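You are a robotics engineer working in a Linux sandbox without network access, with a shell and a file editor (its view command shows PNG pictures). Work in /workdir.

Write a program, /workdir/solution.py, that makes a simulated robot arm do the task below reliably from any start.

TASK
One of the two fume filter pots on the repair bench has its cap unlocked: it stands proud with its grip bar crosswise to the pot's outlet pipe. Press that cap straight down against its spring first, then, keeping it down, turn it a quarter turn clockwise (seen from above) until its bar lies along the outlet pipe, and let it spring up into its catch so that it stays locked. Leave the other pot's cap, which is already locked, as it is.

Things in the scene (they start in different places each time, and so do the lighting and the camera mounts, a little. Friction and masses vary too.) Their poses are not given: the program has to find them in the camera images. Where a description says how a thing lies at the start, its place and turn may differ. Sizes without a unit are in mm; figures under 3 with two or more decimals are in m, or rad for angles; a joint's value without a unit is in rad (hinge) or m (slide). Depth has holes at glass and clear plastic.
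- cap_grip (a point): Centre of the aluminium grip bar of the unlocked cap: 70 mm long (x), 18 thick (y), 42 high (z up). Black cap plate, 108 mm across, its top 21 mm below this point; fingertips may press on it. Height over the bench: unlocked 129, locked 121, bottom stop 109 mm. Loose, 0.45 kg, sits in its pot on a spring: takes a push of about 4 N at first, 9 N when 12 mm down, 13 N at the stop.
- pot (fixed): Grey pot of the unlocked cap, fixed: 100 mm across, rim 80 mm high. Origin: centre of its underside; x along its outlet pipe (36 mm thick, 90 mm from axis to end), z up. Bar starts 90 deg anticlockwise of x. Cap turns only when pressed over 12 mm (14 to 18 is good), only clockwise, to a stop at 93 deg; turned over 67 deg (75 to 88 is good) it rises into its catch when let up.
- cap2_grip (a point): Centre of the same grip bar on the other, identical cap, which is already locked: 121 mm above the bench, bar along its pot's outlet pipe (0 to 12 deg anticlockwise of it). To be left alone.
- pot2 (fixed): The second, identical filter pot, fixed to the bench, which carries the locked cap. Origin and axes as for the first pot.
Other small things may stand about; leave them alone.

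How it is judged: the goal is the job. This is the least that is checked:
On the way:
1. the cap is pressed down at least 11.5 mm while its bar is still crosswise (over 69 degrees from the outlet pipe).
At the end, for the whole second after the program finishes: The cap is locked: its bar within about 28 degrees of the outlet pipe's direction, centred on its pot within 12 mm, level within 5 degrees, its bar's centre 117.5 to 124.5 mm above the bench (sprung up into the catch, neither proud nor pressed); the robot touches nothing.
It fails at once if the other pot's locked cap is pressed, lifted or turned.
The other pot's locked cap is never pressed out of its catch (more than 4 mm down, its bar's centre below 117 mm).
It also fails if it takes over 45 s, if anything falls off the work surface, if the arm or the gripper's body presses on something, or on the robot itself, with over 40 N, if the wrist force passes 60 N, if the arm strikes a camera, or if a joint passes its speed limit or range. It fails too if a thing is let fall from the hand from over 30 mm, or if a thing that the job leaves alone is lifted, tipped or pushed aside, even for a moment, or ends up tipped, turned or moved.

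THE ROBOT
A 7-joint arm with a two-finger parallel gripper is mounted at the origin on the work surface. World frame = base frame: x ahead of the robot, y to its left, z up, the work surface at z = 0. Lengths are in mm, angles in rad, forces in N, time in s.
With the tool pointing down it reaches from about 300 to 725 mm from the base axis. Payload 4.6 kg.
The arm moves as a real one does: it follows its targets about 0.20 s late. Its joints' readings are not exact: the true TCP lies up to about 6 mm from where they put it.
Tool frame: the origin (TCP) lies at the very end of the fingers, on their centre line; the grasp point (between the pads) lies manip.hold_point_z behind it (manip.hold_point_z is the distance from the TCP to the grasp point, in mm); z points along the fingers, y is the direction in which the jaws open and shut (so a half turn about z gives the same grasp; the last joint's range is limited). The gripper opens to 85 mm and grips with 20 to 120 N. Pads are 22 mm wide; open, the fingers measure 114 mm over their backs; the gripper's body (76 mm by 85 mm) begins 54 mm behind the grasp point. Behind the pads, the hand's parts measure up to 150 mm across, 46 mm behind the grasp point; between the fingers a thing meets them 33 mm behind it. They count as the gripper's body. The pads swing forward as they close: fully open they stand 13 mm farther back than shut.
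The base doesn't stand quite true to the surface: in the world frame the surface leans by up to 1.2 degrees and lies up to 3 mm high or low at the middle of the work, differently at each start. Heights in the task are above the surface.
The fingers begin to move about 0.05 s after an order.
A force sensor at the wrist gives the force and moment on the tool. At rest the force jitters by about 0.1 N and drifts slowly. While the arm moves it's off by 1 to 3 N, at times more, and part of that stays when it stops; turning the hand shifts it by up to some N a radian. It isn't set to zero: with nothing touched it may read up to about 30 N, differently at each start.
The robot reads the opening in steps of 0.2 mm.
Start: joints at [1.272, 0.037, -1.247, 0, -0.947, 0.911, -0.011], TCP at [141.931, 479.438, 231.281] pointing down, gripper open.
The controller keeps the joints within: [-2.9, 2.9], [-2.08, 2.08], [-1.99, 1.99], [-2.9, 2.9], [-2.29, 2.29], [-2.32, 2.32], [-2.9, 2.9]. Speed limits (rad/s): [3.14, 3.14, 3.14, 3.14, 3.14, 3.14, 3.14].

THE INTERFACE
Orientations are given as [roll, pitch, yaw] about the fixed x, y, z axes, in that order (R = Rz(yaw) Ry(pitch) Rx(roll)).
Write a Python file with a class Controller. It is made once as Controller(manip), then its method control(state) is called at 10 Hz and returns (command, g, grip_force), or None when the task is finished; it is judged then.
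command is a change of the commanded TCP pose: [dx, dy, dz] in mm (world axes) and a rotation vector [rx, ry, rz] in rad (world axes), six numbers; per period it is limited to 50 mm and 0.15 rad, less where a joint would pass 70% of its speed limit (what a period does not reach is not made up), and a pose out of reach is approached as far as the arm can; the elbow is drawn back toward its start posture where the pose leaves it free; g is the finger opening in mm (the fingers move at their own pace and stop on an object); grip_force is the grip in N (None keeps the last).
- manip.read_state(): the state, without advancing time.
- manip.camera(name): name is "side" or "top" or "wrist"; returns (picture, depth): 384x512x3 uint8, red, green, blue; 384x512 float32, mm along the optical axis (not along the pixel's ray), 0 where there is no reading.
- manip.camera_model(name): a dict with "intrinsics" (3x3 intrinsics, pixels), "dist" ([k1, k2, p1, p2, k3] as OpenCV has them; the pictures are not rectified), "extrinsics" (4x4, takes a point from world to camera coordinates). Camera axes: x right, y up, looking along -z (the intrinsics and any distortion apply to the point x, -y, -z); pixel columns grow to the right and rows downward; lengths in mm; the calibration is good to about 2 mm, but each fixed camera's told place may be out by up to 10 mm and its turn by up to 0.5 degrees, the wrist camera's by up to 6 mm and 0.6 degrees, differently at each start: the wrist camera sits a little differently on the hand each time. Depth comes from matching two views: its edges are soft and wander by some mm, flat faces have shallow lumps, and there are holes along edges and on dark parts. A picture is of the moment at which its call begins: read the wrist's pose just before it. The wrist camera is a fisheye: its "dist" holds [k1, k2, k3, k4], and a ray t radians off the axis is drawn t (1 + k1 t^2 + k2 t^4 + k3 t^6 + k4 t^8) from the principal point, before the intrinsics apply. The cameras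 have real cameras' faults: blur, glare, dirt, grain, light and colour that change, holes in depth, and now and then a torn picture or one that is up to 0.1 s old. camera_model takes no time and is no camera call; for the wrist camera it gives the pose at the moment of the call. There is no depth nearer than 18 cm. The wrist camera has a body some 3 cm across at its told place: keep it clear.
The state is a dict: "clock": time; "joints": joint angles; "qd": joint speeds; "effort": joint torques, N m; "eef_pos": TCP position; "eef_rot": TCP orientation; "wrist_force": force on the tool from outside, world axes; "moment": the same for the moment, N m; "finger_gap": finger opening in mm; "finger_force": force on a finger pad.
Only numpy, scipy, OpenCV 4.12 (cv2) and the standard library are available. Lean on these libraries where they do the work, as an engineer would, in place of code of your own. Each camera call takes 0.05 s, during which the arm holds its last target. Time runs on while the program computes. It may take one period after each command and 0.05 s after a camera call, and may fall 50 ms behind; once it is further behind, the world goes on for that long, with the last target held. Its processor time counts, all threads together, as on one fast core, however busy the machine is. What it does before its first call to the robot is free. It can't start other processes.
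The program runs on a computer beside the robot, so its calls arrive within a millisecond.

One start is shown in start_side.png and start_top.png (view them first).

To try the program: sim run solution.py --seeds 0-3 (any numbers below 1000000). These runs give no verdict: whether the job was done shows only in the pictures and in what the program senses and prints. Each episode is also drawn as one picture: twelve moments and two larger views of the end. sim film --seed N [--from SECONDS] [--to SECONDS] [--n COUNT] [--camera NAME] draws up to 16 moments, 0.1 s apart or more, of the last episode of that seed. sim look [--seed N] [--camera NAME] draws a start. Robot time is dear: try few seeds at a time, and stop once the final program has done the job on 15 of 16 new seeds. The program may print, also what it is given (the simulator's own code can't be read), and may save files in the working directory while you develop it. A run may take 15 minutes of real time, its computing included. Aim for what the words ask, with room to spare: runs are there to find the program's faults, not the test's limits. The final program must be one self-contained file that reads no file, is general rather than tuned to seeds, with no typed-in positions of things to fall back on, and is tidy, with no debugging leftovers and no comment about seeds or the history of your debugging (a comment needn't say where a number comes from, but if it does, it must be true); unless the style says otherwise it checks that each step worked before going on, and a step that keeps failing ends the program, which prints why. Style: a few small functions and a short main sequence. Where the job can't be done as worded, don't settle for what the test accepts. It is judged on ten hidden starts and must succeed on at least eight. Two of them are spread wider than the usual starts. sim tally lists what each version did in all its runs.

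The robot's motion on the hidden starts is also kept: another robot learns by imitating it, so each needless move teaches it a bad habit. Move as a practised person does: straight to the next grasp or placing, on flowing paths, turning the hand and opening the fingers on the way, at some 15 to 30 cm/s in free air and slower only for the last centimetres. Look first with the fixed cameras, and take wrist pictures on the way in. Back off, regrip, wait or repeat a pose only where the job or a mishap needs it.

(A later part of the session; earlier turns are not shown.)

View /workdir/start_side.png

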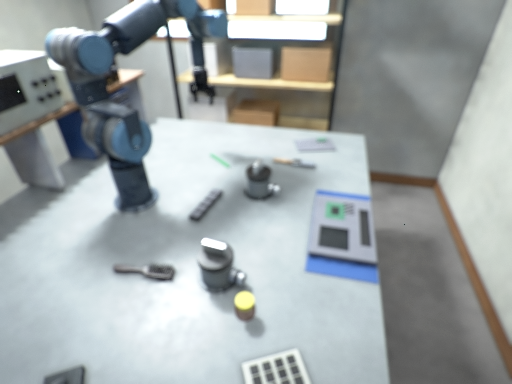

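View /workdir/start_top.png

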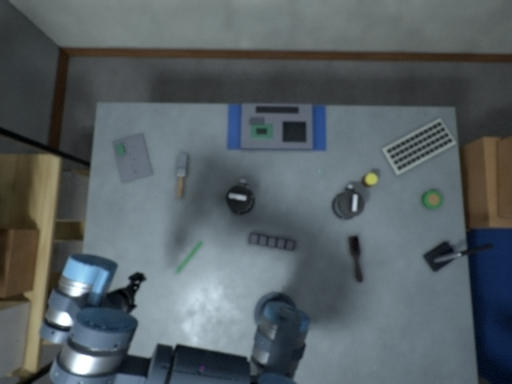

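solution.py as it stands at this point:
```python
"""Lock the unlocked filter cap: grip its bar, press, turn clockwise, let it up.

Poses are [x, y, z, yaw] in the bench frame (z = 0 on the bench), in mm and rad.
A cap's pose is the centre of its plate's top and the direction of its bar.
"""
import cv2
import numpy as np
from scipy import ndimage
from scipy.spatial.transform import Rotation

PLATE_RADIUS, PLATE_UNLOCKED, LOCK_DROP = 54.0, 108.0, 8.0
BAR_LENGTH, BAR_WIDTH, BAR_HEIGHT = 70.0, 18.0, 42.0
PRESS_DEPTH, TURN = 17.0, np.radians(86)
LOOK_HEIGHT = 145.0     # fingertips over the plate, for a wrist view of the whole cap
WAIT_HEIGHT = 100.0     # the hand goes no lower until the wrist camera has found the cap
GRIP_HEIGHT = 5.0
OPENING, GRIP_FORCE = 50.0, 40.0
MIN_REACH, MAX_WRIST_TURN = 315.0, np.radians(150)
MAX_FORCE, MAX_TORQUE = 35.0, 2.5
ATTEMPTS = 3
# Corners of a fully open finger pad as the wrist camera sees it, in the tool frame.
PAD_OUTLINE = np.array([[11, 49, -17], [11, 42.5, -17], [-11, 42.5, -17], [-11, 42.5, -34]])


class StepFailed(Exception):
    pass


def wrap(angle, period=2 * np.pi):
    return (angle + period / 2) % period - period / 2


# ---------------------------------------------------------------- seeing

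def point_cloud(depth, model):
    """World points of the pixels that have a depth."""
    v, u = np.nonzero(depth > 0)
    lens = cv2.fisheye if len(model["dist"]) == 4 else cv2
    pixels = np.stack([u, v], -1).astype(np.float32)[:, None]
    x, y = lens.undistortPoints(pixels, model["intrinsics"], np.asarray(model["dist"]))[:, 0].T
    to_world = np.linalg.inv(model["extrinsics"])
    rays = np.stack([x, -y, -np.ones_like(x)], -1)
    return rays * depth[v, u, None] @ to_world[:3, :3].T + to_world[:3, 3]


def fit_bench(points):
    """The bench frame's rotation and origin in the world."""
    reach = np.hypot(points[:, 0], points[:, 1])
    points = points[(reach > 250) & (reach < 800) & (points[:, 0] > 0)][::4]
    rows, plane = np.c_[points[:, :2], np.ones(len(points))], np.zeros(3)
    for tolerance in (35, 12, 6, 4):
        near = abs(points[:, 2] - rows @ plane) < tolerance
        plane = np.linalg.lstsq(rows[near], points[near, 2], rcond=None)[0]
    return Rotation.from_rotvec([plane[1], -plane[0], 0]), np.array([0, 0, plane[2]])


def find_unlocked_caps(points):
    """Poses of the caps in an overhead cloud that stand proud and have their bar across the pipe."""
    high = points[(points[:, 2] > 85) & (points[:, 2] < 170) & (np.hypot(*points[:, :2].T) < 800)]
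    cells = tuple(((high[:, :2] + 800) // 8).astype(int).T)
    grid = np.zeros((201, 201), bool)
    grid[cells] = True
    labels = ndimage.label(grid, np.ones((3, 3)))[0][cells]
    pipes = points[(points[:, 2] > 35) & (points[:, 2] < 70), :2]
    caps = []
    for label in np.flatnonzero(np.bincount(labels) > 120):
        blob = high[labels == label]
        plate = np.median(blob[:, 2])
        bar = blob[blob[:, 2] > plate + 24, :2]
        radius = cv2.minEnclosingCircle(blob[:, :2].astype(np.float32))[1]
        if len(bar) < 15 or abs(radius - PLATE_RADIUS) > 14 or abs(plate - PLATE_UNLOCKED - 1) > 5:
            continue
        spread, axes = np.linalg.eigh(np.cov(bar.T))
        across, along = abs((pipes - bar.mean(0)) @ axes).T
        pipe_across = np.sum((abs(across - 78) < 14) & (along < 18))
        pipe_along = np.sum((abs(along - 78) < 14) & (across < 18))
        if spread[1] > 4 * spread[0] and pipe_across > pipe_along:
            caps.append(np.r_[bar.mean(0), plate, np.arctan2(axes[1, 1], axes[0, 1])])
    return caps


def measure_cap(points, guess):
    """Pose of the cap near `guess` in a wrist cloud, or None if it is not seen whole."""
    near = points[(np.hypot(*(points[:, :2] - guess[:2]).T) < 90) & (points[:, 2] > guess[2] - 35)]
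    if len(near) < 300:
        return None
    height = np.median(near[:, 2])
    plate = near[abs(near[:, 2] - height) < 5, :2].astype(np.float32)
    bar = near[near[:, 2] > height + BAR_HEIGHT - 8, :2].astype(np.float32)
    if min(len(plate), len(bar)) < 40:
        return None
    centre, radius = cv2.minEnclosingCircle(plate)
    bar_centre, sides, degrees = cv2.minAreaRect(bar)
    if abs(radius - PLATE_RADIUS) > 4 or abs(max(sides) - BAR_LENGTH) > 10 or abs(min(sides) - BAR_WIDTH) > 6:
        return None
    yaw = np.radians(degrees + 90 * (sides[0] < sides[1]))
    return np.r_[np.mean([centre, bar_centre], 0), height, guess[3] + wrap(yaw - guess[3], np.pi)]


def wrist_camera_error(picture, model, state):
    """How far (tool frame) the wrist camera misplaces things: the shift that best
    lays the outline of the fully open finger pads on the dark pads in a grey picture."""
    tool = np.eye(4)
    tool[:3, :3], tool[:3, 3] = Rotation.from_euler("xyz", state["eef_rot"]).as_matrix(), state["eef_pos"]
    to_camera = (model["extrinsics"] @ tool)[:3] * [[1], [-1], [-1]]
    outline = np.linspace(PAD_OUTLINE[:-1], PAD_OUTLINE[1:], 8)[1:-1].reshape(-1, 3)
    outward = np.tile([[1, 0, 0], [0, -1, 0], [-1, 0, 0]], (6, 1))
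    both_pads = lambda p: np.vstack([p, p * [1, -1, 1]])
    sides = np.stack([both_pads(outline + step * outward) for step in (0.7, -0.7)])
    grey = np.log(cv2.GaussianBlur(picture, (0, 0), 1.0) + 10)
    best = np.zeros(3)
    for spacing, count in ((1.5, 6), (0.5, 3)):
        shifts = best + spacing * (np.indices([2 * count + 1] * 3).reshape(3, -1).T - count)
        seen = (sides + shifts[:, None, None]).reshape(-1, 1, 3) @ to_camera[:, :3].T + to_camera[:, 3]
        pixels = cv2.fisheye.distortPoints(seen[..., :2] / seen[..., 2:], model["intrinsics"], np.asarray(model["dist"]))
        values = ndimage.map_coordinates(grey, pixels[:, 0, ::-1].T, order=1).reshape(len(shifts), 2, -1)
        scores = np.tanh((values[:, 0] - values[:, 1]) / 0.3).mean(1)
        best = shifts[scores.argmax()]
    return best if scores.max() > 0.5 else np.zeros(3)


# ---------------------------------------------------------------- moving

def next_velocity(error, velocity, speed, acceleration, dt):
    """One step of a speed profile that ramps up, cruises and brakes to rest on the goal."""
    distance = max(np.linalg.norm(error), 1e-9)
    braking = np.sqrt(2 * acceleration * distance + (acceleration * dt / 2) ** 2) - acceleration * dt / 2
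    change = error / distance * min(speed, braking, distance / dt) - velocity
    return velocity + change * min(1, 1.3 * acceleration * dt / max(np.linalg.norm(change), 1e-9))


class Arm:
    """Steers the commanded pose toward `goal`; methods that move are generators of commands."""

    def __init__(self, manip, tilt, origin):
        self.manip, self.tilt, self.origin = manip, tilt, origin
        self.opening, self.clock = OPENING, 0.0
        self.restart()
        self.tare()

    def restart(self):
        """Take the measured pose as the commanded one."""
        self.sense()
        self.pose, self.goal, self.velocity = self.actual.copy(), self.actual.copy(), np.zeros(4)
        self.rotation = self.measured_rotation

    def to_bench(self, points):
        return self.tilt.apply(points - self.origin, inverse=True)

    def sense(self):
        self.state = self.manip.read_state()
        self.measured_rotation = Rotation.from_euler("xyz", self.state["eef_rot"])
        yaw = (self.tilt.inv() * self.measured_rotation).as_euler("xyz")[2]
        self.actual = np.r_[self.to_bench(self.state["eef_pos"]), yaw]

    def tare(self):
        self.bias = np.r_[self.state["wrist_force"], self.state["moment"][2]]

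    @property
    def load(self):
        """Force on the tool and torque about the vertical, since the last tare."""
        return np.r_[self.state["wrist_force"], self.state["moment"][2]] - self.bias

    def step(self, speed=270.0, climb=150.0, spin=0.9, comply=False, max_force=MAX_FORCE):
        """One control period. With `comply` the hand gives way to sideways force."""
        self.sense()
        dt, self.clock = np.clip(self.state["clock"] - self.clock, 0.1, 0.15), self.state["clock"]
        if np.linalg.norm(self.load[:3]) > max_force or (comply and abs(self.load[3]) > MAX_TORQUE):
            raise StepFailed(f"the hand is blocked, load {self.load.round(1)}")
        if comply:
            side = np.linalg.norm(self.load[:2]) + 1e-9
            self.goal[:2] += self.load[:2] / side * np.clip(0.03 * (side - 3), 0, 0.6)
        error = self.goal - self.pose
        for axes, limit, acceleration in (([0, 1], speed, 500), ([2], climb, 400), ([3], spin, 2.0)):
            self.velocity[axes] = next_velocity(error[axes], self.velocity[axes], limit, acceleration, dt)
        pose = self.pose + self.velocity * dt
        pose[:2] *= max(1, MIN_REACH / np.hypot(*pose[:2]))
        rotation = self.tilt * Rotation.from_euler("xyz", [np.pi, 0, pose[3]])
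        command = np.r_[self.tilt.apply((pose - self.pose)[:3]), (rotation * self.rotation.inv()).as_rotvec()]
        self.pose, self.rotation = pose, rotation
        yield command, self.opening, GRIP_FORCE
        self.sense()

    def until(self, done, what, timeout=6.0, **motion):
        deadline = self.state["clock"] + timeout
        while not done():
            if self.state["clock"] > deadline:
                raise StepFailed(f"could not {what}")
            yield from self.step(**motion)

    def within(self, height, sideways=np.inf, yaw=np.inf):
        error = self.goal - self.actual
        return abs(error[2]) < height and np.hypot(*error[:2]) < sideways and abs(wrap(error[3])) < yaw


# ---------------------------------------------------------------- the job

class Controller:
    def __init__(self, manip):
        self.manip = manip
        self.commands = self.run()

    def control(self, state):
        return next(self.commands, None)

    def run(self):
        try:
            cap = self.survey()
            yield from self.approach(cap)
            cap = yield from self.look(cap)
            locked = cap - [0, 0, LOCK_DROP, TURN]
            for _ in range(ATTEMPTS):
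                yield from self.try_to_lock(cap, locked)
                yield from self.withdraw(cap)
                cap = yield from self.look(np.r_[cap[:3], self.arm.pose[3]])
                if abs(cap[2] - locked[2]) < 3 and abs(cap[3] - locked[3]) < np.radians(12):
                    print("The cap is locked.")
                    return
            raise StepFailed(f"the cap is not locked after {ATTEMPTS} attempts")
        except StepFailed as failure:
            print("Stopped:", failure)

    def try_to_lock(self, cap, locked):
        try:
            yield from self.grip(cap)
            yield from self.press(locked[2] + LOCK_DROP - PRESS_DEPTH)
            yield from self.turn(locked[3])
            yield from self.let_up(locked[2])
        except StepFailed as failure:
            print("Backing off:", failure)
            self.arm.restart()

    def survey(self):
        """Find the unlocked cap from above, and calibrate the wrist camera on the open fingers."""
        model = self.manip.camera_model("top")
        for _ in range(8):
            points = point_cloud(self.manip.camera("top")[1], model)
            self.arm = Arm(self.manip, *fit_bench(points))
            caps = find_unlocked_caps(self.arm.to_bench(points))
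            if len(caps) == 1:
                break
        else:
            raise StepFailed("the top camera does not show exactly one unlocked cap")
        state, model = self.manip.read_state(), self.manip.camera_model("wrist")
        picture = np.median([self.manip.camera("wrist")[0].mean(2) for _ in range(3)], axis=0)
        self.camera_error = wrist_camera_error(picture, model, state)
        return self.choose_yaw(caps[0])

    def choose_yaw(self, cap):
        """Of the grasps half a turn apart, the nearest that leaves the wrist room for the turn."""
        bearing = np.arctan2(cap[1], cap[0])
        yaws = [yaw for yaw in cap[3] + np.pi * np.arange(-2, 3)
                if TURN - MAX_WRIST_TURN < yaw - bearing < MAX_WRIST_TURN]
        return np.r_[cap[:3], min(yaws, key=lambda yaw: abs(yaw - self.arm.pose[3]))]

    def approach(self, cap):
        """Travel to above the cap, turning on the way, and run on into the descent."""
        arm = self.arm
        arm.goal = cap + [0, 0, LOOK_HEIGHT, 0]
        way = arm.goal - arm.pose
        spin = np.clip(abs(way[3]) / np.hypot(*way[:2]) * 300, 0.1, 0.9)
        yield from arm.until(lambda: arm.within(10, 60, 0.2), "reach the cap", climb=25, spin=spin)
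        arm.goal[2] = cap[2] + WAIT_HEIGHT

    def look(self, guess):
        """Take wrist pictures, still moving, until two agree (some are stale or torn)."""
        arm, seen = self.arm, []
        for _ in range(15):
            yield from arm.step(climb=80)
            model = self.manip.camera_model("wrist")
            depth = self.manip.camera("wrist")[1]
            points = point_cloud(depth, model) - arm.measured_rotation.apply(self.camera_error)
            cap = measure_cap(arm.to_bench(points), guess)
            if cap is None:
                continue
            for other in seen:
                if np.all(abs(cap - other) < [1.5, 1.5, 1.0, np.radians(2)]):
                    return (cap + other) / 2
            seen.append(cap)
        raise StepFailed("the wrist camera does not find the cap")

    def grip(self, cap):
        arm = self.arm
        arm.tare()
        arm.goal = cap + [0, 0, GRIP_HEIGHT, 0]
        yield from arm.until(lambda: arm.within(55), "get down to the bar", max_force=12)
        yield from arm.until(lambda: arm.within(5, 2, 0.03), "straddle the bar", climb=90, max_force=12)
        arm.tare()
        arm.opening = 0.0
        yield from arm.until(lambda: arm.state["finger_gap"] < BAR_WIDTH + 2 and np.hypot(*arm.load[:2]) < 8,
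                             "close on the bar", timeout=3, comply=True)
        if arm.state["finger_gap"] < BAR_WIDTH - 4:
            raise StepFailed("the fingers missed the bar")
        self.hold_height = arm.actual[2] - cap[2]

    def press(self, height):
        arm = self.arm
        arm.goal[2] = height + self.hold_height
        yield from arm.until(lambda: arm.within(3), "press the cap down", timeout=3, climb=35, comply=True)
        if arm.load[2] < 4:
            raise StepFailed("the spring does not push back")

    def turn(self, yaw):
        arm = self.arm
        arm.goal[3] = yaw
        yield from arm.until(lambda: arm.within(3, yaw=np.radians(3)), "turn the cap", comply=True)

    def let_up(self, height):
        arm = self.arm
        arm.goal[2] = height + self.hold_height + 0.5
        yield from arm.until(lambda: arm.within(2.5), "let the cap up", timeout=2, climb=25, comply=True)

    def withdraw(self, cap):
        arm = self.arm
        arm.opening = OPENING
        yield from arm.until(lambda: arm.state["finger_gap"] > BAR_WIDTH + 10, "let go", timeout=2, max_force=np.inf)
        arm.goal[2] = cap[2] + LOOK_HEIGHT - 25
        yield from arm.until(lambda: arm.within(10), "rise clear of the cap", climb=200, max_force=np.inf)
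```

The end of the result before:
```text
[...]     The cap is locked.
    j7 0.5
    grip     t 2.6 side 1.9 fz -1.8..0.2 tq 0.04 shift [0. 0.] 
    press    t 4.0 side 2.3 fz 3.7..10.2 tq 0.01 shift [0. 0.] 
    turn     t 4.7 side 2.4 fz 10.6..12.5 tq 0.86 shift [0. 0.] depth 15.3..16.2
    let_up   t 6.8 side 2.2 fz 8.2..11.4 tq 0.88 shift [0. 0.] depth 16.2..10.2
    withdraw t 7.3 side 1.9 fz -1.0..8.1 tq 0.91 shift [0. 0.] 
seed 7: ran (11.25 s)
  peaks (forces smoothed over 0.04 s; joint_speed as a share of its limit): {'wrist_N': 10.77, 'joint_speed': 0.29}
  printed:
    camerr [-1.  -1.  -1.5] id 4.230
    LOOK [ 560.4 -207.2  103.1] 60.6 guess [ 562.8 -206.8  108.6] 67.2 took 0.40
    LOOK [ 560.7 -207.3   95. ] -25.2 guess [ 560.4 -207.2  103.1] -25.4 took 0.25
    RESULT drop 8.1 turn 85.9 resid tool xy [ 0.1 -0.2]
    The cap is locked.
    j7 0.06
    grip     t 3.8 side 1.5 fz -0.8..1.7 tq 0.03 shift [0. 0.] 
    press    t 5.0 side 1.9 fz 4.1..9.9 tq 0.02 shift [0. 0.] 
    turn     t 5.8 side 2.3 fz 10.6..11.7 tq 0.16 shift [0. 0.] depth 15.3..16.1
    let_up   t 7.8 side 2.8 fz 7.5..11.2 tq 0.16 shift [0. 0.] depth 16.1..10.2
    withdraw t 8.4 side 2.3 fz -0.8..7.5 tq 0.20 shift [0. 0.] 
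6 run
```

```bash
cd /workdir; cat > dev/f1.py <<'E'
_w2=wrist_camera_error
def wrist_camera_error(p,m,s): return _w2(p,m,s)+[5,-5,3]
E
cat > dev/f2.py <<'E'
_t=Controller.turn
def _turn(s,yaw):
    if not hasattr(s,'once'):
        s.once=1; yield from _t(s,yaw+np.radians(45)); raise StepFailed('injected')
    yield from _t(s,yaw)
Controller.turn=_turn
E
cat > dev/f3.py <<'E'
MAX_WRIST_TURN=np.radians(150)
_cy=Controller.choose_yaw
def _c(s,cap):
    c=_cy(s,cap); c[3]-=np.pi; print('flip',np.degrees(c[3]-np.arctan2(c[1],c[0]))); return c
Controller.choose_yaw=_c
E
cat solution.py dev/tail.py dev/f1.py > dev/run1.py; cat solution.py dev/tail.py dev/f2.py > dev/run2.py; cat solution.py dev/tail.py dev/f3.py > dev/run3.py
sim run dev/run1.py --seeds 8; sim run dev/run2.py --seeds 9; sim run dev/run3.py --seeds 1
```

```text
seed 8: ran (10.55 s)
  peaks (forces smoothed over 0.04 s; joint_speed as a share of its limit): {'wrist_N': 19.67, 'joint_speed': 0.37}
  printed:
    camerr [-2.  -1.5 -2. ] id -0.145
    LOOK [515.6 298.8 104.3] 117.8 guess [510.1 295.3 108.8] 124.2 took 0.40
    LOOK [507.7 291.9  96.2] 31.7 guess [515.6 298.8 104.3] 31.8 took 0.25
    RESULT drop 8.1 turn 86.0 resid tool xy [-4.3  6.4]
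    The cap is locked.
    j7 -0.03
    grip     t 2.4 side 16.1 fz -1.6..8.7 tq 0.12 shift [-1.6 -0.7] 
    press    t 4.3 side 11.8 fz 4.5..12.6 tq 0.13 shift [-1.2 -0.5] 
    turn     t 5.0 side 17.5 fz 11.9..14.6 tq 0.17 shift [-7.  -0.4] depth 15.1..16.9
    let_up   t 7.2 side 13.3 fz 8.3..12.1 tq 0.08 shift [-0.7  0.1] depth 16.8..10.1
    withdraw t 7.8 side 5.0 fz -0.2..7.9 tq 0.06 shift [0. 0.] 
seed 8 drawn, picture: /workdir/pics/film_23_8.png
1 run
seed 9: ran (22.3 s)
  peaks (forces smoothed over 0.04 s; joint_speed as a share of its limit): {'wrist_N': 11.58, 'joint_speed': 0.34}
  printed:
    camerr [-1.   2.5 -1.5] id -8.222
    LOOK [485.3 -17.2 102.7] 116.1 guess [497.5 -15.9 109.1] 119.1 took 0.25
    Backing off: injected
    LOOK [487.2 -17.8  90.7] 76.1 guess [485.3 -17.2 102.7] 76.9 took 0.25
    RESULT drop 12.0 turn 40.0 resid tool xy [2.7 1.2]
    Backing off: could not straddle the bar
    LOOK [487.3 -17.9  90.9] 76.1 guess [487.2 -17.8  90.7] 74.4 took 0.25
    RESULT drop 11.8 turn 40.0 resid tool xy [2.8 1.4]
    LOOK [489.1 -18.8  94.6] 30.3 guess [487.3 -17.9  90.9] 30.1 took 0.25
    RESULT drop 8.1 turn 85.9 resid tool xy [3.1 0.3]
    The cap is locked.
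    j7 -0.56
    grip     t 2.9 side 1.4 fz -1.3..0.6 tq 0.02 shift [ 2.  -0.8] 
    press    t 4.3 side 3.7 fz 4.8..10.8 tq 0.08 shift [ 2.1 -0.8] 
    turn     t 5.0 side 3.4 fz 11.0..12.1 tq 0.16 shift [ 2.1 -0.7] depth 15.1..16.0
    withdraw t 6.2 side 1.5 fz -1.4..11.4 tq 0.15 shift [ 1.1 -0.8] 
    let_up   t 19.0 side 2.2 fz 9.6..11.7 tq 0.17 shift [0. 0.] depth 16.0..12.0
seed 9 drawn, picture: /workdir/pics/film_24_9.png
1 run
seed 1: ran (11.1 s)
  peaks (forces smoothed over 0.04 s; joint_speed as a share of its limit): {'wrist_N': 10.18, 'joint_speed': 0.29}
  printed:
    camerr [-3.  -3.5 -1.5] id 2.353
    flip -30.459401246461322
    LOOK [ 581.  -165.9  109.4] -44.2 guess [ 577.7 -155.3  107.6] -45.5 took 0.25
    LOOK [ 581.6 -165.9  101.5] -130.4 guess [ 581.  -165.9  109.4] -130.2 took 0.25
    RESULT drop 7.9 turn 86.2 resid tool xy [-0.4 -0. ]
    The cap is locked.
    j7 1.98
    grip     t 3.5 side 1.1 fz -1.4..0.1 tq 0.01 shift [0. 0.] 
    press    t 4.9 side 2.0 fz 3.1..8.7 tq 0.03 shift [0. 0.] 
    turn     t 5.6 side 1.5 fz 9.0..10.8 tq 0.31 shift [0. 0.] depth 15.4..16.9
    let_up   t 7.7 side 2.2 fz 7.0..10.7 tq 0.32 shift [0. 0.] depth 16.9..10.4
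    withdraw t 8.3 side 2.3 fz -1.4..6.9 tq 0.32 shift [0. 0.] 
seed 1 drawn, picture: /workdir/pics/film_25_1.png
1 run
```

```bash
cd /workdir; python3 - <<'E'
s=open('solution.py').read()
def r(a,b):
    global s
    assert s.count(a)==1,a
    s=s.replace(a,b)
r('''        self.restart()
        self.tare()

    def restart(self):
        """Take the measured pose as the commanded one."""
        self.sense()
        self.pose, self.goal, self.velocity = self.actual.copy(), self.actual.copy(), np.zeros(4)
        self.rotation = self.measured_rotation
''','''        self.sense()
        self.pose, self.rotation = self.actual.copy(), self.measured_rotation
        self.halt()
        self.tare()

    def halt(self):
        self.goal, self.velocity = self.actual.copy(), np.zeros(4)
''')
r("self.arm.restart()","self.arm.halt()")
open('solution.py','w').write(s)
E
cat > dev/reach.py <<'E'
def _run(s):
    s.survey(); a=s.arm
    for g in ([560,380,258,1.5],[590,400,258,1.5],[605,410,258,1.5],[605,410,200,1.5],[400,300,258,1.5],[330,-350,258,1.5]):
        a.goal=np.array(g,float)
        for i in range(35 if g[1]<0 or g[0]==560 else 12):
            yield from a.step()
        print(round(np.hypot(*g[:2])),(a.actual-a.goal).round(1),a.state['joints'].round(2))
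Controller.run=_run
E
cat solution.py dev/reach.py > dev/run1.py;  cat solution.py dev/tail.py dev/f2.py > dev/run2.py; sim run dev/run1.py --seeds 8; sim run dev/run2.py --seeds 9
```

```text
seed 8: ran (13.3 s)
  peaks (forces smoothed over 0.04 s; joint_speed as a share of its limit): {'wrist_N': 0.91, 'joint_speed': 0.31}
  printed:
    677 [ 0.1  0.2  0.2 -0. ] [ 0.59  0.68 -0.52  0.   -0.55  1.39 -0.91]
    713 [0.2 0.1 0.  0. ] [ 0.59  0.88 -0.3   0.   -0.39  1.59 -0.91]
    731 [ 0.1  0.2  0.2 -0. ] [ 0.59  1.02 -0.14  0.   -0.2   1.78 -0.91]
    731 [-0.   0.2  0.5 -0. ] [ 0.59  0.89 -0.4   0.   -0.35  1.51 -0.91]
    500 [19.9 10.9  1.6  0. ] [ 0.62  0.1  -1.14  0.   -0.82  1.08 -0.88]
    481 [0.1 0.3 0.3 0. ] [-0.82 -0.01 -1.23 -0.01 -0.95  0.97 -2.32]
seed 8 drawn, picture: /workdir/pics/film_26_8.png
1 run
seed 9: ran (14.2 s)
  peaks (forces smoothed over 0.04 s; joint_speed as a share of its limit): {'wrist_N': 11.57, 'joint_speed': 0.34}
  printed:
    camerr [-1.   2.5 -1.5] id -8.222
    LOOK [485.3 -17.2 102.7] 116.1 guess [497.5 -15.9 109.1] 119.1 took 0.25
    Backing off: injected
    LOOK [487.1 -17.7  90.7] 76.7 guess [485.3 -17.2 102.7] 76.9 took 0.25
    RESULT drop 12.0 turn 39.5 resid tool xy [2.6 1.1]
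    LOOK [489.  -18.4  94.5] 30.6 guess [487.1 -17.7  90.7] 30.1 took 0.25
    RESULT drop 8.1 turn 85.5 resid tool xy [2.9 0.1]
    The cap is locked.
    j7 -0.56
    grip     t 2.9 side 1.3 fz -1.3..0.7 tq 0.02 shift [ 1.9 -0.5] 
    press    t 4.3 side 3.7 fz 4.8..10.8 tq 0.08 shift [ 1.9 -0.5] 
    turn     t 5.0 side 3.4 fz 10.9..12.1 tq 0.17 shift [ 1.9 -0.5] depth 15.1..16.0
    withdraw t 6.2 side 1.5 fz -0.8..11.4 tq 0.20 shift [ 0.9 -0.5] 
    let_up   t 10.9 side 1.6 fz 9.3..11.7 tq 0.19 shift [0. 0.] depth 16.0..11.8
seed 9 drawn, picture: /workdir/pics/film_27_9.png
1 run
```

```bash
cd /workdir; python3 - <<'E'
s=open('solution.py').read()
def r(a,b):
    global s
    assert s.count(a)==1,a
    s=s.replace(a,b)
r("abs(plate - PLATE_UNLOCKED - 1) > 5","abs(plate - PLATE_UNLOCKED) > LOCK_DROP / 2")
r('''    both_pads = lambda p: np.vstack([p, p * [1, -1, 1]])
    sides = np.stack([both_pads(outline + step * outward) for step in (0.7, -0.7)])
''','''    sides = np.stack([outline + 0.7 * outward, outline - 0.7 * outward])
    sides = np.concatenate([sides, sides * [1, -1, 1]], axis=1)     # [outside, inside] of both pads
''')
r('''on the dark pads in a grey picture."""''','''on the dark pads in a grey picture.
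    Zero if the pads do not stand out; the hand's compliance then takes up the error."""''')
open('solution.py','w').write(s)
E
cat solution.py; sim run solution.py --seeds 100-107 | grep -v printed
```

```text
"""Lock the unlocked filter cap: grip its bar, press, turn clockwise, let it up.

Poses are [x, y, z, yaw] in the bench frame (z = 0 on the bench), in mm and rad.
A cap's pose is the centre of its plate's top and the direction of its bar.
"""
import cv2
import numpy as np
from scipy import ndimage
from scipy.spatial.transform import Rotation

PLATE_RADIUS, PLATE_UNLOCKED, LOCK_DROP = 54.0, 108.0, 8.0
BAR_LENGTH, BAR_WIDTH, BAR_HEIGHT = 70.0, 18.0, 42.0
PRESS_DEPTH, TURN = 17.0, np.radians(86)
LOOK_HEIGHT = 145.0     # fingertips over the plate, for a wrist view of the whole cap
WAIT_HEIGHT = 100.0     # the hand goes no lower until the wrist camera has found the cap
GRIP_HEIGHT = 5.0
OPENING, GRIP_FORCE = 50.0, 40.0
MIN_REACH, MAX_WRIST_TURN = 315.0, np.radians(150)
MAX_FORCE, MAX_TORQUE = 35.0, 2.5
ATTEMPTS = 3
# Corners of a fully open finger pad as the wrist camera sees it, in the tool frame.
PAD_OUTLINE = np.array([[11, 49, -17], [11, 42.5, -17], [-11, 42.5, -17], [-11, 42.5, -34]])


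class StepFailed(Exception):
    pass


def wrap(angle, period=2 * np.pi):
    return (angle + period / 2) % period - period / 2


# ---------------------------------------------------------------- seeing

def point_cloud(depth, model):
    """World points of the pixels that have a depth."""
    v, u = np.nonzero(depth > 0)
    lens = cv2.fisheye if len(model["dist"]) == 4 else cv2
    pixels = np.stack([u, v], -1).astype(np.float32)[:, None]
    x, y = lens.undistortPoints(pixels, model["intrinsics"], np.asarray(model["dist"]))[:, 0].T
    to_world = np.linalg.inv(model["extrinsics"])
    rays = np.stack([x, -y, -np.ones_like(x)], -1)
    return rays * depth[v, u, None] @ to_world[:3, :3].T + to_world[:3, 3]


def fit_bench(points):
    """The bench frame's rotation and origin in the world."""
    reach = np.hypot(points[:, 0], points[:, 1])
    points = points[(reach > 250) & (reach < 800) & (points[:, 0] > 0)][::4]
    rows, plane = np.c_[points[:, :2], np.ones(len(points))], np.zeros(3)
    for tolerance in (35, 12, 6, 4):
        near = abs(points[:, 2] - rows @ plane) < tolerance
        plane = np.linalg.lstsq(rows[near], points[near, 2], rcond=None)[0]
    return Rotation.from_rotvec([plane[1], -plane[0], 0]), np.array([0, 0, plane[2]])


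def find_unlocked_caps(points):
    """Poses of the caps in an overhead cloud that stand proud and have their bar across the pipe."""
    high = points[(points[:, 2] > 85) & (points[:, 2] < 170) & (np.hypot(*points[:, :2].T) < 800)]
    cells = tuple(((high[:, :2] + 800) // 8).astype(int).T)
    grid = np.zeros((201, 201), bool)
    grid[cells] = True
    labels = ndimage.label(grid, np.ones((3, 3)))[0][cells]
    pipes = points[(points[:, 2] > 35) & (points[:, 2] < 70), :2]
    caps = []
    for label in np.flatnonzero(np.bincount(labels) > 120):
        blob = high[labels == label]
        plate = np.median(blob[:, 2])
        bar = blob[blob[:, 2] > plate + 24, :2]
        radius = cv2.minEnclosingCircle(blob[:, :2].astype(np.float32))[1]
        if len(bar) < 15 or abs(radius - PLATE_RADIUS) > 14 or abs(plate - PLATE_UNLOCKED) > LOCK_DROP / 2:
            continue
        spread, axes = np.linalg.eigh(np.cov(bar.T))
        across, along = abs((pipes - bar.mean(0)) @ axes).T
        pipe_across = np.sum((abs(across - 78) < 14) & (along < 18))
        pipe_along = np.sum((abs(along - 78) < 14) & (across < 18))
        if spread[1] > 4 * spread[0] and pipe_across > pipe_along:
            caps.append(np.r_[bar.mean(0), plate, np.arctan2(axes[1, 1], axes[0, 1])])
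    return caps


def measure_cap(points, guess):
    """Pose of the cap near `guess` in a wrist cloud, or None if it is not seen whole."""
    near = points[(np.hypot(*(points[:, :2] - guess[:2]).T) < 90) & (points[:, 2] > guess[2] - 35)]
    if len(near) < 300:
        return None
    height = np.median(near[:, 2])
    plate = near[abs(near[:, 2] - height) < 5, :2].astype(np.float32)
    bar = near[near[:, 2] > height + BAR_HEIGHT - 8, :2].astype(np.float32)
    if min(len(plate), len(bar)) < 40:
        return None
    centre, radius = cv2.minEnclosingCircle(plate)
    bar_centre, sides, degrees = cv2.minAreaRect(bar)
    if abs(radius - PLATE_RADIUS) > 4 or abs(max(sides) - BAR_LENGTH) > 10 or abs(min(sides) - BAR_WIDTH) > 6:
        return None
    yaw = np.radians(degrees + 90 * (sides[0] < sides[1]))
    return np.r_[np.mean([centre, bar_centre], 0), height, guess[3] + wrap(yaw - guess[3], np.pi)]


def wrist_camera_error(picture, model, state):
    """How far (tool frame) the wrist camera misplaces things: the shift that best
    lays the outline of the fully open finger pads on the dark pads in a grey picture.
    Zero if the pads do not stand out; the hand's compliance then takes up the error."""
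    tool = np.eye(4)
    tool[:3, :3], tool[:3, 3] = Rotation.from_euler("xyz", state["eef_rot"]).as_matrix(), state["eef_pos"]
    to_camera = (model["extrinsics"] @ tool)[:3] * [[1], [-1], [-1]]
    outline = np.linspace(PAD_OUTLINE[:-1], PAD_OUTLINE[1:], 8)[1:-1].reshape(-1, 3)
    outward = np.tile([[1, 0, 0], [0, -1, 0], [-1, 0, 0]], (6, 1))
    sides = np.stack([outline + 0.7 * outward, outline - 0.7 * outward])
    sides = np.concatenate([sides, sides * [1, -1, 1]], axis=1)     # [outside, inside] of both pads
    grey = np.log(cv2.GaussianBlur(picture, (0, 0), 1.0) + 10)
    best = np.zeros(3)
    for spacing, count in ((1.5, 6), (0.5, 3)):
        shifts = best + spacing * (np.indices([2 * count + 1] * 3).reshape(3, -1).T - count)
        seen = (sides + shifts[:, None, None]).reshape(-1, 1, 3) @ to_camera[:, :3].T + to_camera[:, 3]
        pixels = cv2.fisheye.distortPoints(seen[..., :2] / seen[..., 2:], model["intrinsics"], np.asarray(model["dist"]))
        values = ndimage.map_coordinates(grey, pixels[:, 0, ::-1].T, order=1).reshape(len(shifts), 2, -1)
        scores = np.tanh((values[:, 0] - values[:, 1]) / 0.3).mean(1)
        best = shifts[scores.argmax()]
    return best if scores.max() > 0.5 else np.zeros(3)


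# ---------------------------------------------------------------- moving

def next_velocity(error, velocity, speed, acceleration, dt):
    """One step of a speed profile that ramps up, cruises and brakes to rest on the goal."""
    distance = max(np.linalg.norm(error), 1e-9)
    braking = np.sqrt(2 * acceleration * distance + (acceleration * dt / 2) ** 2) - acceleration * dt / 2
    change = error / distance * min(speed, braking, distance / dt) - velocity
    return velocity + change * min(1, 1.3 * acceleration * dt / max(np.linalg.norm(change), 1e-9))


class Arm:
    """Steers the commanded pose toward `goal`; methods that move are generators of commands."""

    def __init__(self, manip, tilt, origin):
        self.manip, self.tilt, self.origin = manip, tilt, origin
        self.opening, self.clock = OPENING, 0.0
        self.sense()
        self.pose, self.rotation = self.actual.copy(), self.measured_rotation
        self.halt()
        self.tare()

    def halt(self):
        self.goal, self.velocity = self.actual.copy(), np.zeros(4)

    def to_bench(self, points):
        return self.tilt.apply(points - self.origin, inverse=True)

    def sense(self):
        self.state = self.manip.read_state()
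        self.measured_rotation = Rotation.from_euler("xyz", self.state["eef_rot"])
        yaw = (self.tilt.inv() * self.measured_rotation).as_euler("xyz")[2]
        self.actual = np.r_[self.to_bench(self.state["eef_pos"]), yaw]

    def tare(self):
        self.bias = np.r_[self.state["wrist_force"], self.state["moment"][2]]

    @property
    def load(self):
        """Force on the tool and torque about the vertical, since the last tare."""
        return np.r_[self.state["wrist_force"], self.state["moment"][2]] - self.bias

    def step(self, speed=270.0, climb=150.0, spin=0.9, comply=False, max_force=MAX_FORCE):
        """One control period. With `comply` the hand gives way to sideways force."""
        self.sense()
        dt, self.clock = np.clip(self.state["clock"] - self.clock, 0.1, 0.15), self.state["clock"]
        if np.linalg.norm(self.load[:3]) > max_force or (comply and abs(self.load[3]) > MAX_TORQUE):
            raise StepFailed(f"the hand is blocked, load {self.load.round(1)}")
        if comply:
            side = np.linalg.norm(self.load[:2]) + 1e-9
            self.goal[:2] += self.load[:2] / side * np.clip(0.03 * (side - 3), 0, 0.6)
        error = self.goal - self.pose
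        for axes, limit, acceleration in (([0, 1], speed, 500), ([2], climb, 400), ([3], spin, 2.0)):
            self.velocity[axes] = next_velocity(error[axes], self.velocity[axes], limit, acceleration, dt)
        pose = self.pose + self.velocity * dt
        pose[:2] *= max(1, MIN_REACH / np.hypot(*pose[:2]))
        rotation = self.tilt * Rotation.from_euler("xyz", [np.pi, 0, pose[3]])
        command = np.r_[self.tilt.apply((pose - self.pose)[:3]), (rotation * self.rotation.inv()).as_rotvec()]
        self.pose, self.rotation = pose, rotation
        yield command, self.opening, GRIP_FORCE
        self.sense()

    def until(self, done, what, timeout=6.0, **motion):
        deadline = self.state["clock"] + timeout
        while not done():
            if self.state["clock"] > deadline:
                raise StepFailed(f"could not {what}")
            yield from self.step(**motion)

    def within(self, height, sideways=np.inf, yaw=np.inf):
        error = self.goal - self.actual
        return abs(error[2]) < height and np.hypot(*error[:2]) < sideways and abs(wrap(error[3])) < yaw


# ---------------------------------------------------------------- the job

class Controller:
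    def __init__(self, manip):
        self.manip = manip
        self.commands = self.run()

    def control(self, state):
        return next(self.commands, None)

    def run(self):
        try:
            cap = self.survey()
            yield from self.approach(cap)
            cap = yield from self.look(cap)
            locked = cap - [0, 0, LOCK_DROP, TURN]
            for _ in range(ATTEMPTS):
                yield from self.try_to_lock(cap, locked)
                yield from self.withdraw(cap)
                cap = yield from self.look(np.r_[cap[:3], self.arm.pose[3]])
                if abs(cap[2] - locked[2]) < 3 and abs(cap[3] - locked[3]) < np.radians(12):
                    print("The cap is locked.")
                    return
            raise StepFailed(f"the cap is not locked after {ATTEMPTS} attempts")
        except StepFailed as failure:
            print("Stopped:", failure)

    def try_to_lock(self, cap, locked):
        try:
            yield from self.grip(cap)
            yield from self.press(locked[2] + LOCK_DROP - PRESS_DEPTH)
            yield from self.turn(locked[3])
            yield from self.let_up(locked[2])
        except StepFailed as failure:
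            print("Backing off:", failure)
            self.arm.halt()

    def survey(self):
        """Find the unlocked cap from above, and calibrate the wrist camera on the open fingers."""
        model = self.manip.camera_model("top")
        for _ in range(8):
            points = point_cloud(self.manip.camera("top")[1], model)
            self.arm = Arm(self.manip, *fit_bench(points))
            caps = find_unlocked_caps(self.arm.to_bench(points))
            if len(caps) == 1:
                break
        else:
            raise StepFailed("the top camera does not show exactly one unlocked cap")
        state, model = self.manip.read_state(), self.manip.camera_model("wrist")
        picture = np.median([self.manip.camera("wrist")[0].mean(2) for _ in range(3)], axis=0)
        self.camera_error = wrist_camera_error(picture, model, state)
        return self.choose_yaw(caps[0])

    def choose_yaw(self, cap):
        """Of the grasps half a turn apart, the nearest that leaves the wrist room for the turn."""
        bearing = np.arctan2(cap[1], cap[0])
        yaws = [yaw for yaw in cap[3] + np.pi * np.arange(-2, 3)
                if TURN - MAX_WRIST_TURN < yaw - bearing < MAX_WRIST_TURN]
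        return np.r_[cap[:3], min(yaws, key=lambda yaw: abs(yaw - self.arm.pose[3]))]

    def approach(self, cap):
        """Travel to above the cap, turning on the way, and run on into the descent."""
        arm = self.arm
        arm.goal = cap + [0, 0, LOOK_HEIGHT, 0]
        way = arm.goal - arm.pose
        spin = np.clip(abs(way[3]) / np.hypot(*way[:2]) * 300, 0.1, 0.9)
        yield from arm.until(lambda: arm.within(10, 60, 0.2), "reach the cap", climb=25, spin=spin)
        arm.goal[2] = cap[2] + WAIT_HEIGHT

    def look(self, guess):
        """Take wrist pictures, still moving, until two agree (some are stale or torn)."""
        arm, seen = self.arm, []
        for _ in range(15):
            yield from arm.step(climb=80)
            model = self.manip.camera_model("wrist")
            depth = self.manip.camera("wrist")[1]
            points = point_cloud(depth, model) - arm.measured_rotation.apply(self.camera_error)
            cap = measure_cap(arm.to_bench(points), guess)
            if cap is None:
                continue
            for other in seen:
                if np.all(abs(cap - other) < [1.5, 1.5, 1.0, np.radians(2)]):
                    return (cap + other) / 2
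            seen.append(cap)
        raise StepFailed("the wrist camera does not find the cap")

    def grip(self, cap):
        arm = self.arm
        arm.tare()
        arm.goal = cap + [0, 0, GRIP_HEIGHT, 0]
        yield from arm.until(lambda: arm.within(55), "get down to the bar", max_force=12)
        yield from arm.until(lambda: arm.within(5, 2, 0.03), "straddle the bar", climb=90, max_force=12)
        arm.tare()
        arm.opening = 0.0
        yield from arm.until(lambda: arm.state["finger_gap"] < BAR_WIDTH + 2 and np.hypot(*arm.load[:2]) < 8,
                             "close on the bar", timeout=3, comply=True)
        if arm.state["finger_gap"] < BAR_WIDTH - 4:
            raise StepFailed("the fingers missed the bar")
        self.hold_height = arm.actual[2] - cap[2]

    def press(self, height):
        arm = self.arm
        arm.goal[2] = height + self.hold_height
        yield from arm.until(lambda: arm.within(3), "press the cap down", timeout=3, climb=35, comply=True)
        if arm.load[2] < 4:
            raise StepFailed("the spring does not push back")

    def turn(self, yaw):
        arm = self.arm
        arm.goal[3] = yaw
        yield from arm.until(lambda: arm.within(3, yaw=np.radians(3)), "turn the cap", comply=True)

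    def let_up(self, height):
        arm = self.arm
        arm.goal[2] = height + self.hold_height + 0.5
        yield from arm.until(lambda: arm.within(2.5), "let the cap up", timeout=2, climb=25, comply=True)

    def withdraw(self, cap):
        arm = self.arm
        arm.opening = OPENING
        yield from arm.until(lambda: arm.state["finger_gap"] > BAR_WIDTH + 10, "let go", timeout=2, max_force=np.inf)
        arm.goal[2] = cap[2] + LOOK_HEIGHT - 25
        yield from arm.until(lambda: arm.within(10), "rise clear of the cap", climb=200, max_force=np.inf)
seed 100: ran (9.95 s)
  peaks (forces smoothed over 0.04 s; joint_speed as a share of its limit): {'wrist_N': 11.35, 'joint_speed': 0.29}
    The cap is locked.
seed 101: ran (10.9 s)
  peaks (forces smoothed over 0.04 s; joint_speed as a share of its limit): {'wrist_N': 10.52, 'joint_speed': 0.3}
    The cap is locked.
seed 102: ran (10.25 s)
  peaks (forces smoothed over 0.04 s; joint_speed as a share of its limit): {'wrist_N': 12.1, 'joint_speed': 0.29}
    The cap is locked.
seed 103: ran (11.65 s)
  peaks (forces smoothed over 0.04 s; joint_speed as a share of its limit): {'wrist_N': 11.71, 'joint_speed': 0.32}
    The cap is locked.
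seed 104: ran (10.0 s)
  peaks (forces smoothed over 0.04 s; joint_speed as a share of its limit): {'wrist_N': 10.3, 'joint_speed': 0.29}
    The cap is locked.
seed 105: ran (10.2 s)
  peaks (forces smoothed over 0.04 s; joint_speed as a share of its limit): {'wrist_N': 11.4, 'joint_speed': 0.29}
    The cap is locked.
seed 106: ran (11.1 s)
  peaks (forces smoothed over 0.04 s; joint_speed as a share of its limit): {'wrist_N': 11.29, 'joint_speed': 0.29}
    The cap is locked.
seed 107: ran (10.1 s)
  peaks (forces smoothed over 0.04 s; joint_speed as a share of its limit): {'wrist_N': 10.59, 'joint_speed': 0.32}
    The cap is locked.
seed 100 drawn, picture: /workdir/pics/film_35_100.png
seed 101 drawn, picture: /workdir/pics/film_35_101.png
seed 102 drawn, picture: /workdir/pics/film_35_102.png
seed 103 drawn, picture: /workdir/pics/film_35_103.png
seed 104 drawn, picture: /workdir/pics/film_35_104.png
seed 105 drawn, picture: /workdir/pics/film_35_105.png
seed 106 drawn, picture: /workdir/pics/film_35_106.png
seed 107 drawn, picture: /workdir/pics/film_35_107.png
8 run
```

```bash
cd /workdir; sim run solution.py --seeds 108-115 | grep -v -e printed -e drawn; python3 - <<'E'
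import cv2,glob,numpy as np
t=[]
for s in range(100,116):
    im=cv2.imread(sorted(glob.glob(f'pics/film_*_{s}.png'))[-1])[675:,:600]
    im=cv2.resize(im,(400,300),interpolation=cv2.INTER_AREA); cv2.putText(im,str(s),(340,20),0,.7,(0,255,255),2); t.append(im)
cv2.imwrite('dev/a.png',np.vstack([np.hstack(t[i:i+4]) for i in range(0,16,4)]))
E
sim tally
```

View /workdir/dev/a.png

```text
seed 108: ran (10.25 s)
  peaks (forces smoothed over 0.04 s; joint_speed as a share of its limit): {'wrist_N': 11.2, 'joint_speed': 0.29}
    The cap is locked.
seed 109: ran (11.55 s)
  peaks (forces smoothed over 0.04 s; joint_speed as a share of its limit): {'wrist_N': 11.02, 'joint_speed': 0.29}
    The cap is locked.
seed 110: ran (11.15 s)
  peaks (forces smoothed over 0.04 s; joint_speed as a share of its limit): {'wrist_N': 10.79, 'joint_speed': 0.29}
    The cap is locked.
seed 111: ran (10.55 s)
  peaks (forces smoothed over 0.04 s; joint_speed as a share of its limit): {'wrist_N': 10.82, 'joint_speed': 0.29}
    The cap is locked.
seed 112: ran (9.5 s)
  peaks (forces smoothed over 0.04 s; joint_speed as a share of its limit): {'wrist_N': 13.75, 'joint_speed': 0.29}
    The cap is locked.
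seed 113: ran (10.5 s)
  peaks (forces smoothed over 0.04 s; joint_speed as a share of its limit): {'wrist_N': 11.16, 'joint_speed': 0.29}
    The cap is locked.
seed 114: ran (11.45 s)
  peaks (forces smoothed over 0.04 s; joint_speed as a share of its limit): {'wrist_N': 10.38, 'joint_speed': 0.33}
    The cap is locked.
seed 115: ran (11.3 s)
  peaks (forces smoothed over 0.04 s; joint_speed as a share of its limit): {'wrist_N': 11.89, 'joint_speed': 0.29}
    The cap is locked.
8 run
version 1, dev/grab.py: 6 runs, on seeds 0-5; peak wrist force 0 N, highest fall 0 mm, largest shift of a thing to be left alone 0 mm
version 2, dev/probe.py: 3 runs, on seeds 0-2; peak wrist force 1 N, highest fall 0 mm, largest shift of a thing to be left alone 0 mm
version 3, dev/run.py: 1 runs, on seeds 0; peak wrist force 10 N, highest fall 0 mm, largest shift of a thing to be left alone 0 mm
version 4, dev/run.py: 6 runs, on seeds 0-5; peak wrist force 15 N, highest fall 0 mm, largest shift of a thing to be left alone 0 mm
version 5, dev/run.py: 6 runs, on seeds 2-7; peak wrist force 12 N, highest fall 0 mm, largest shift of a thing to be left alone 0 mm
version 6, dev/run1.py: 1 runs, on seeds 8; peak wrist force 20 N, highest fall 0 mm, largest shift of a thing to be left alone 0 mm
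version 7, dev/run2.py: 1 runs, on seeds 9; peak wrist force 12 N, highest fall 0 mm, largest shift of a thing to be left alone 0 mm
version 8, dev/run3.py: 1 runs, on seeds 1; peak wrist force 10 N, highest fall 0 mm, largest shift of a thing to be left alone 0 mm
version 9, dev/run1.py: 1 runs, on seeds 8; peak wrist force 1 N, highest fall 0 mm, largest shift of a thing to be left alone 0 mm
version 10, dev/run2.py: 1 runs, on seeds 9; peak wrist force 12 N, highest fall 0 mm, largest shift of a thing to be left alone 0 mm
version 11, solution.py as it stands: 16 runs, on seeds 100-115; peak wrist force 14 N, highest fall 0 mm, largest shift of a thing to be left alone 0 mm
```

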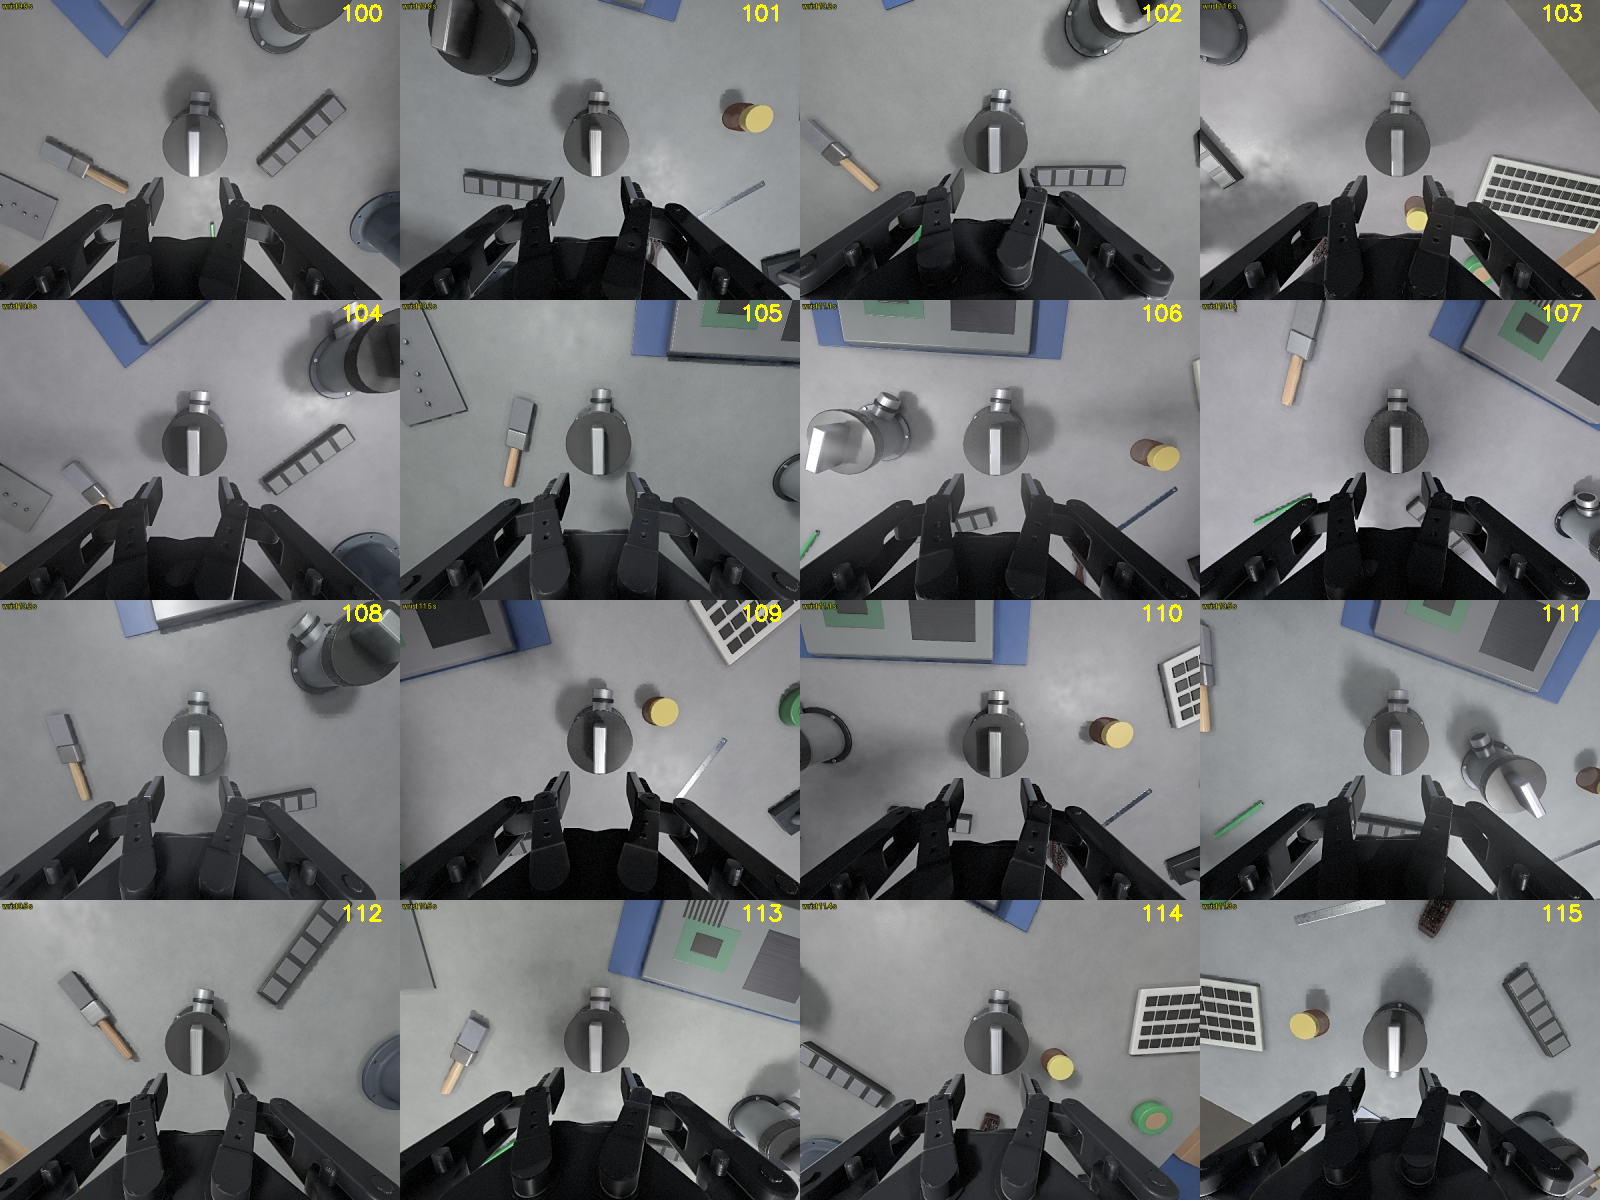

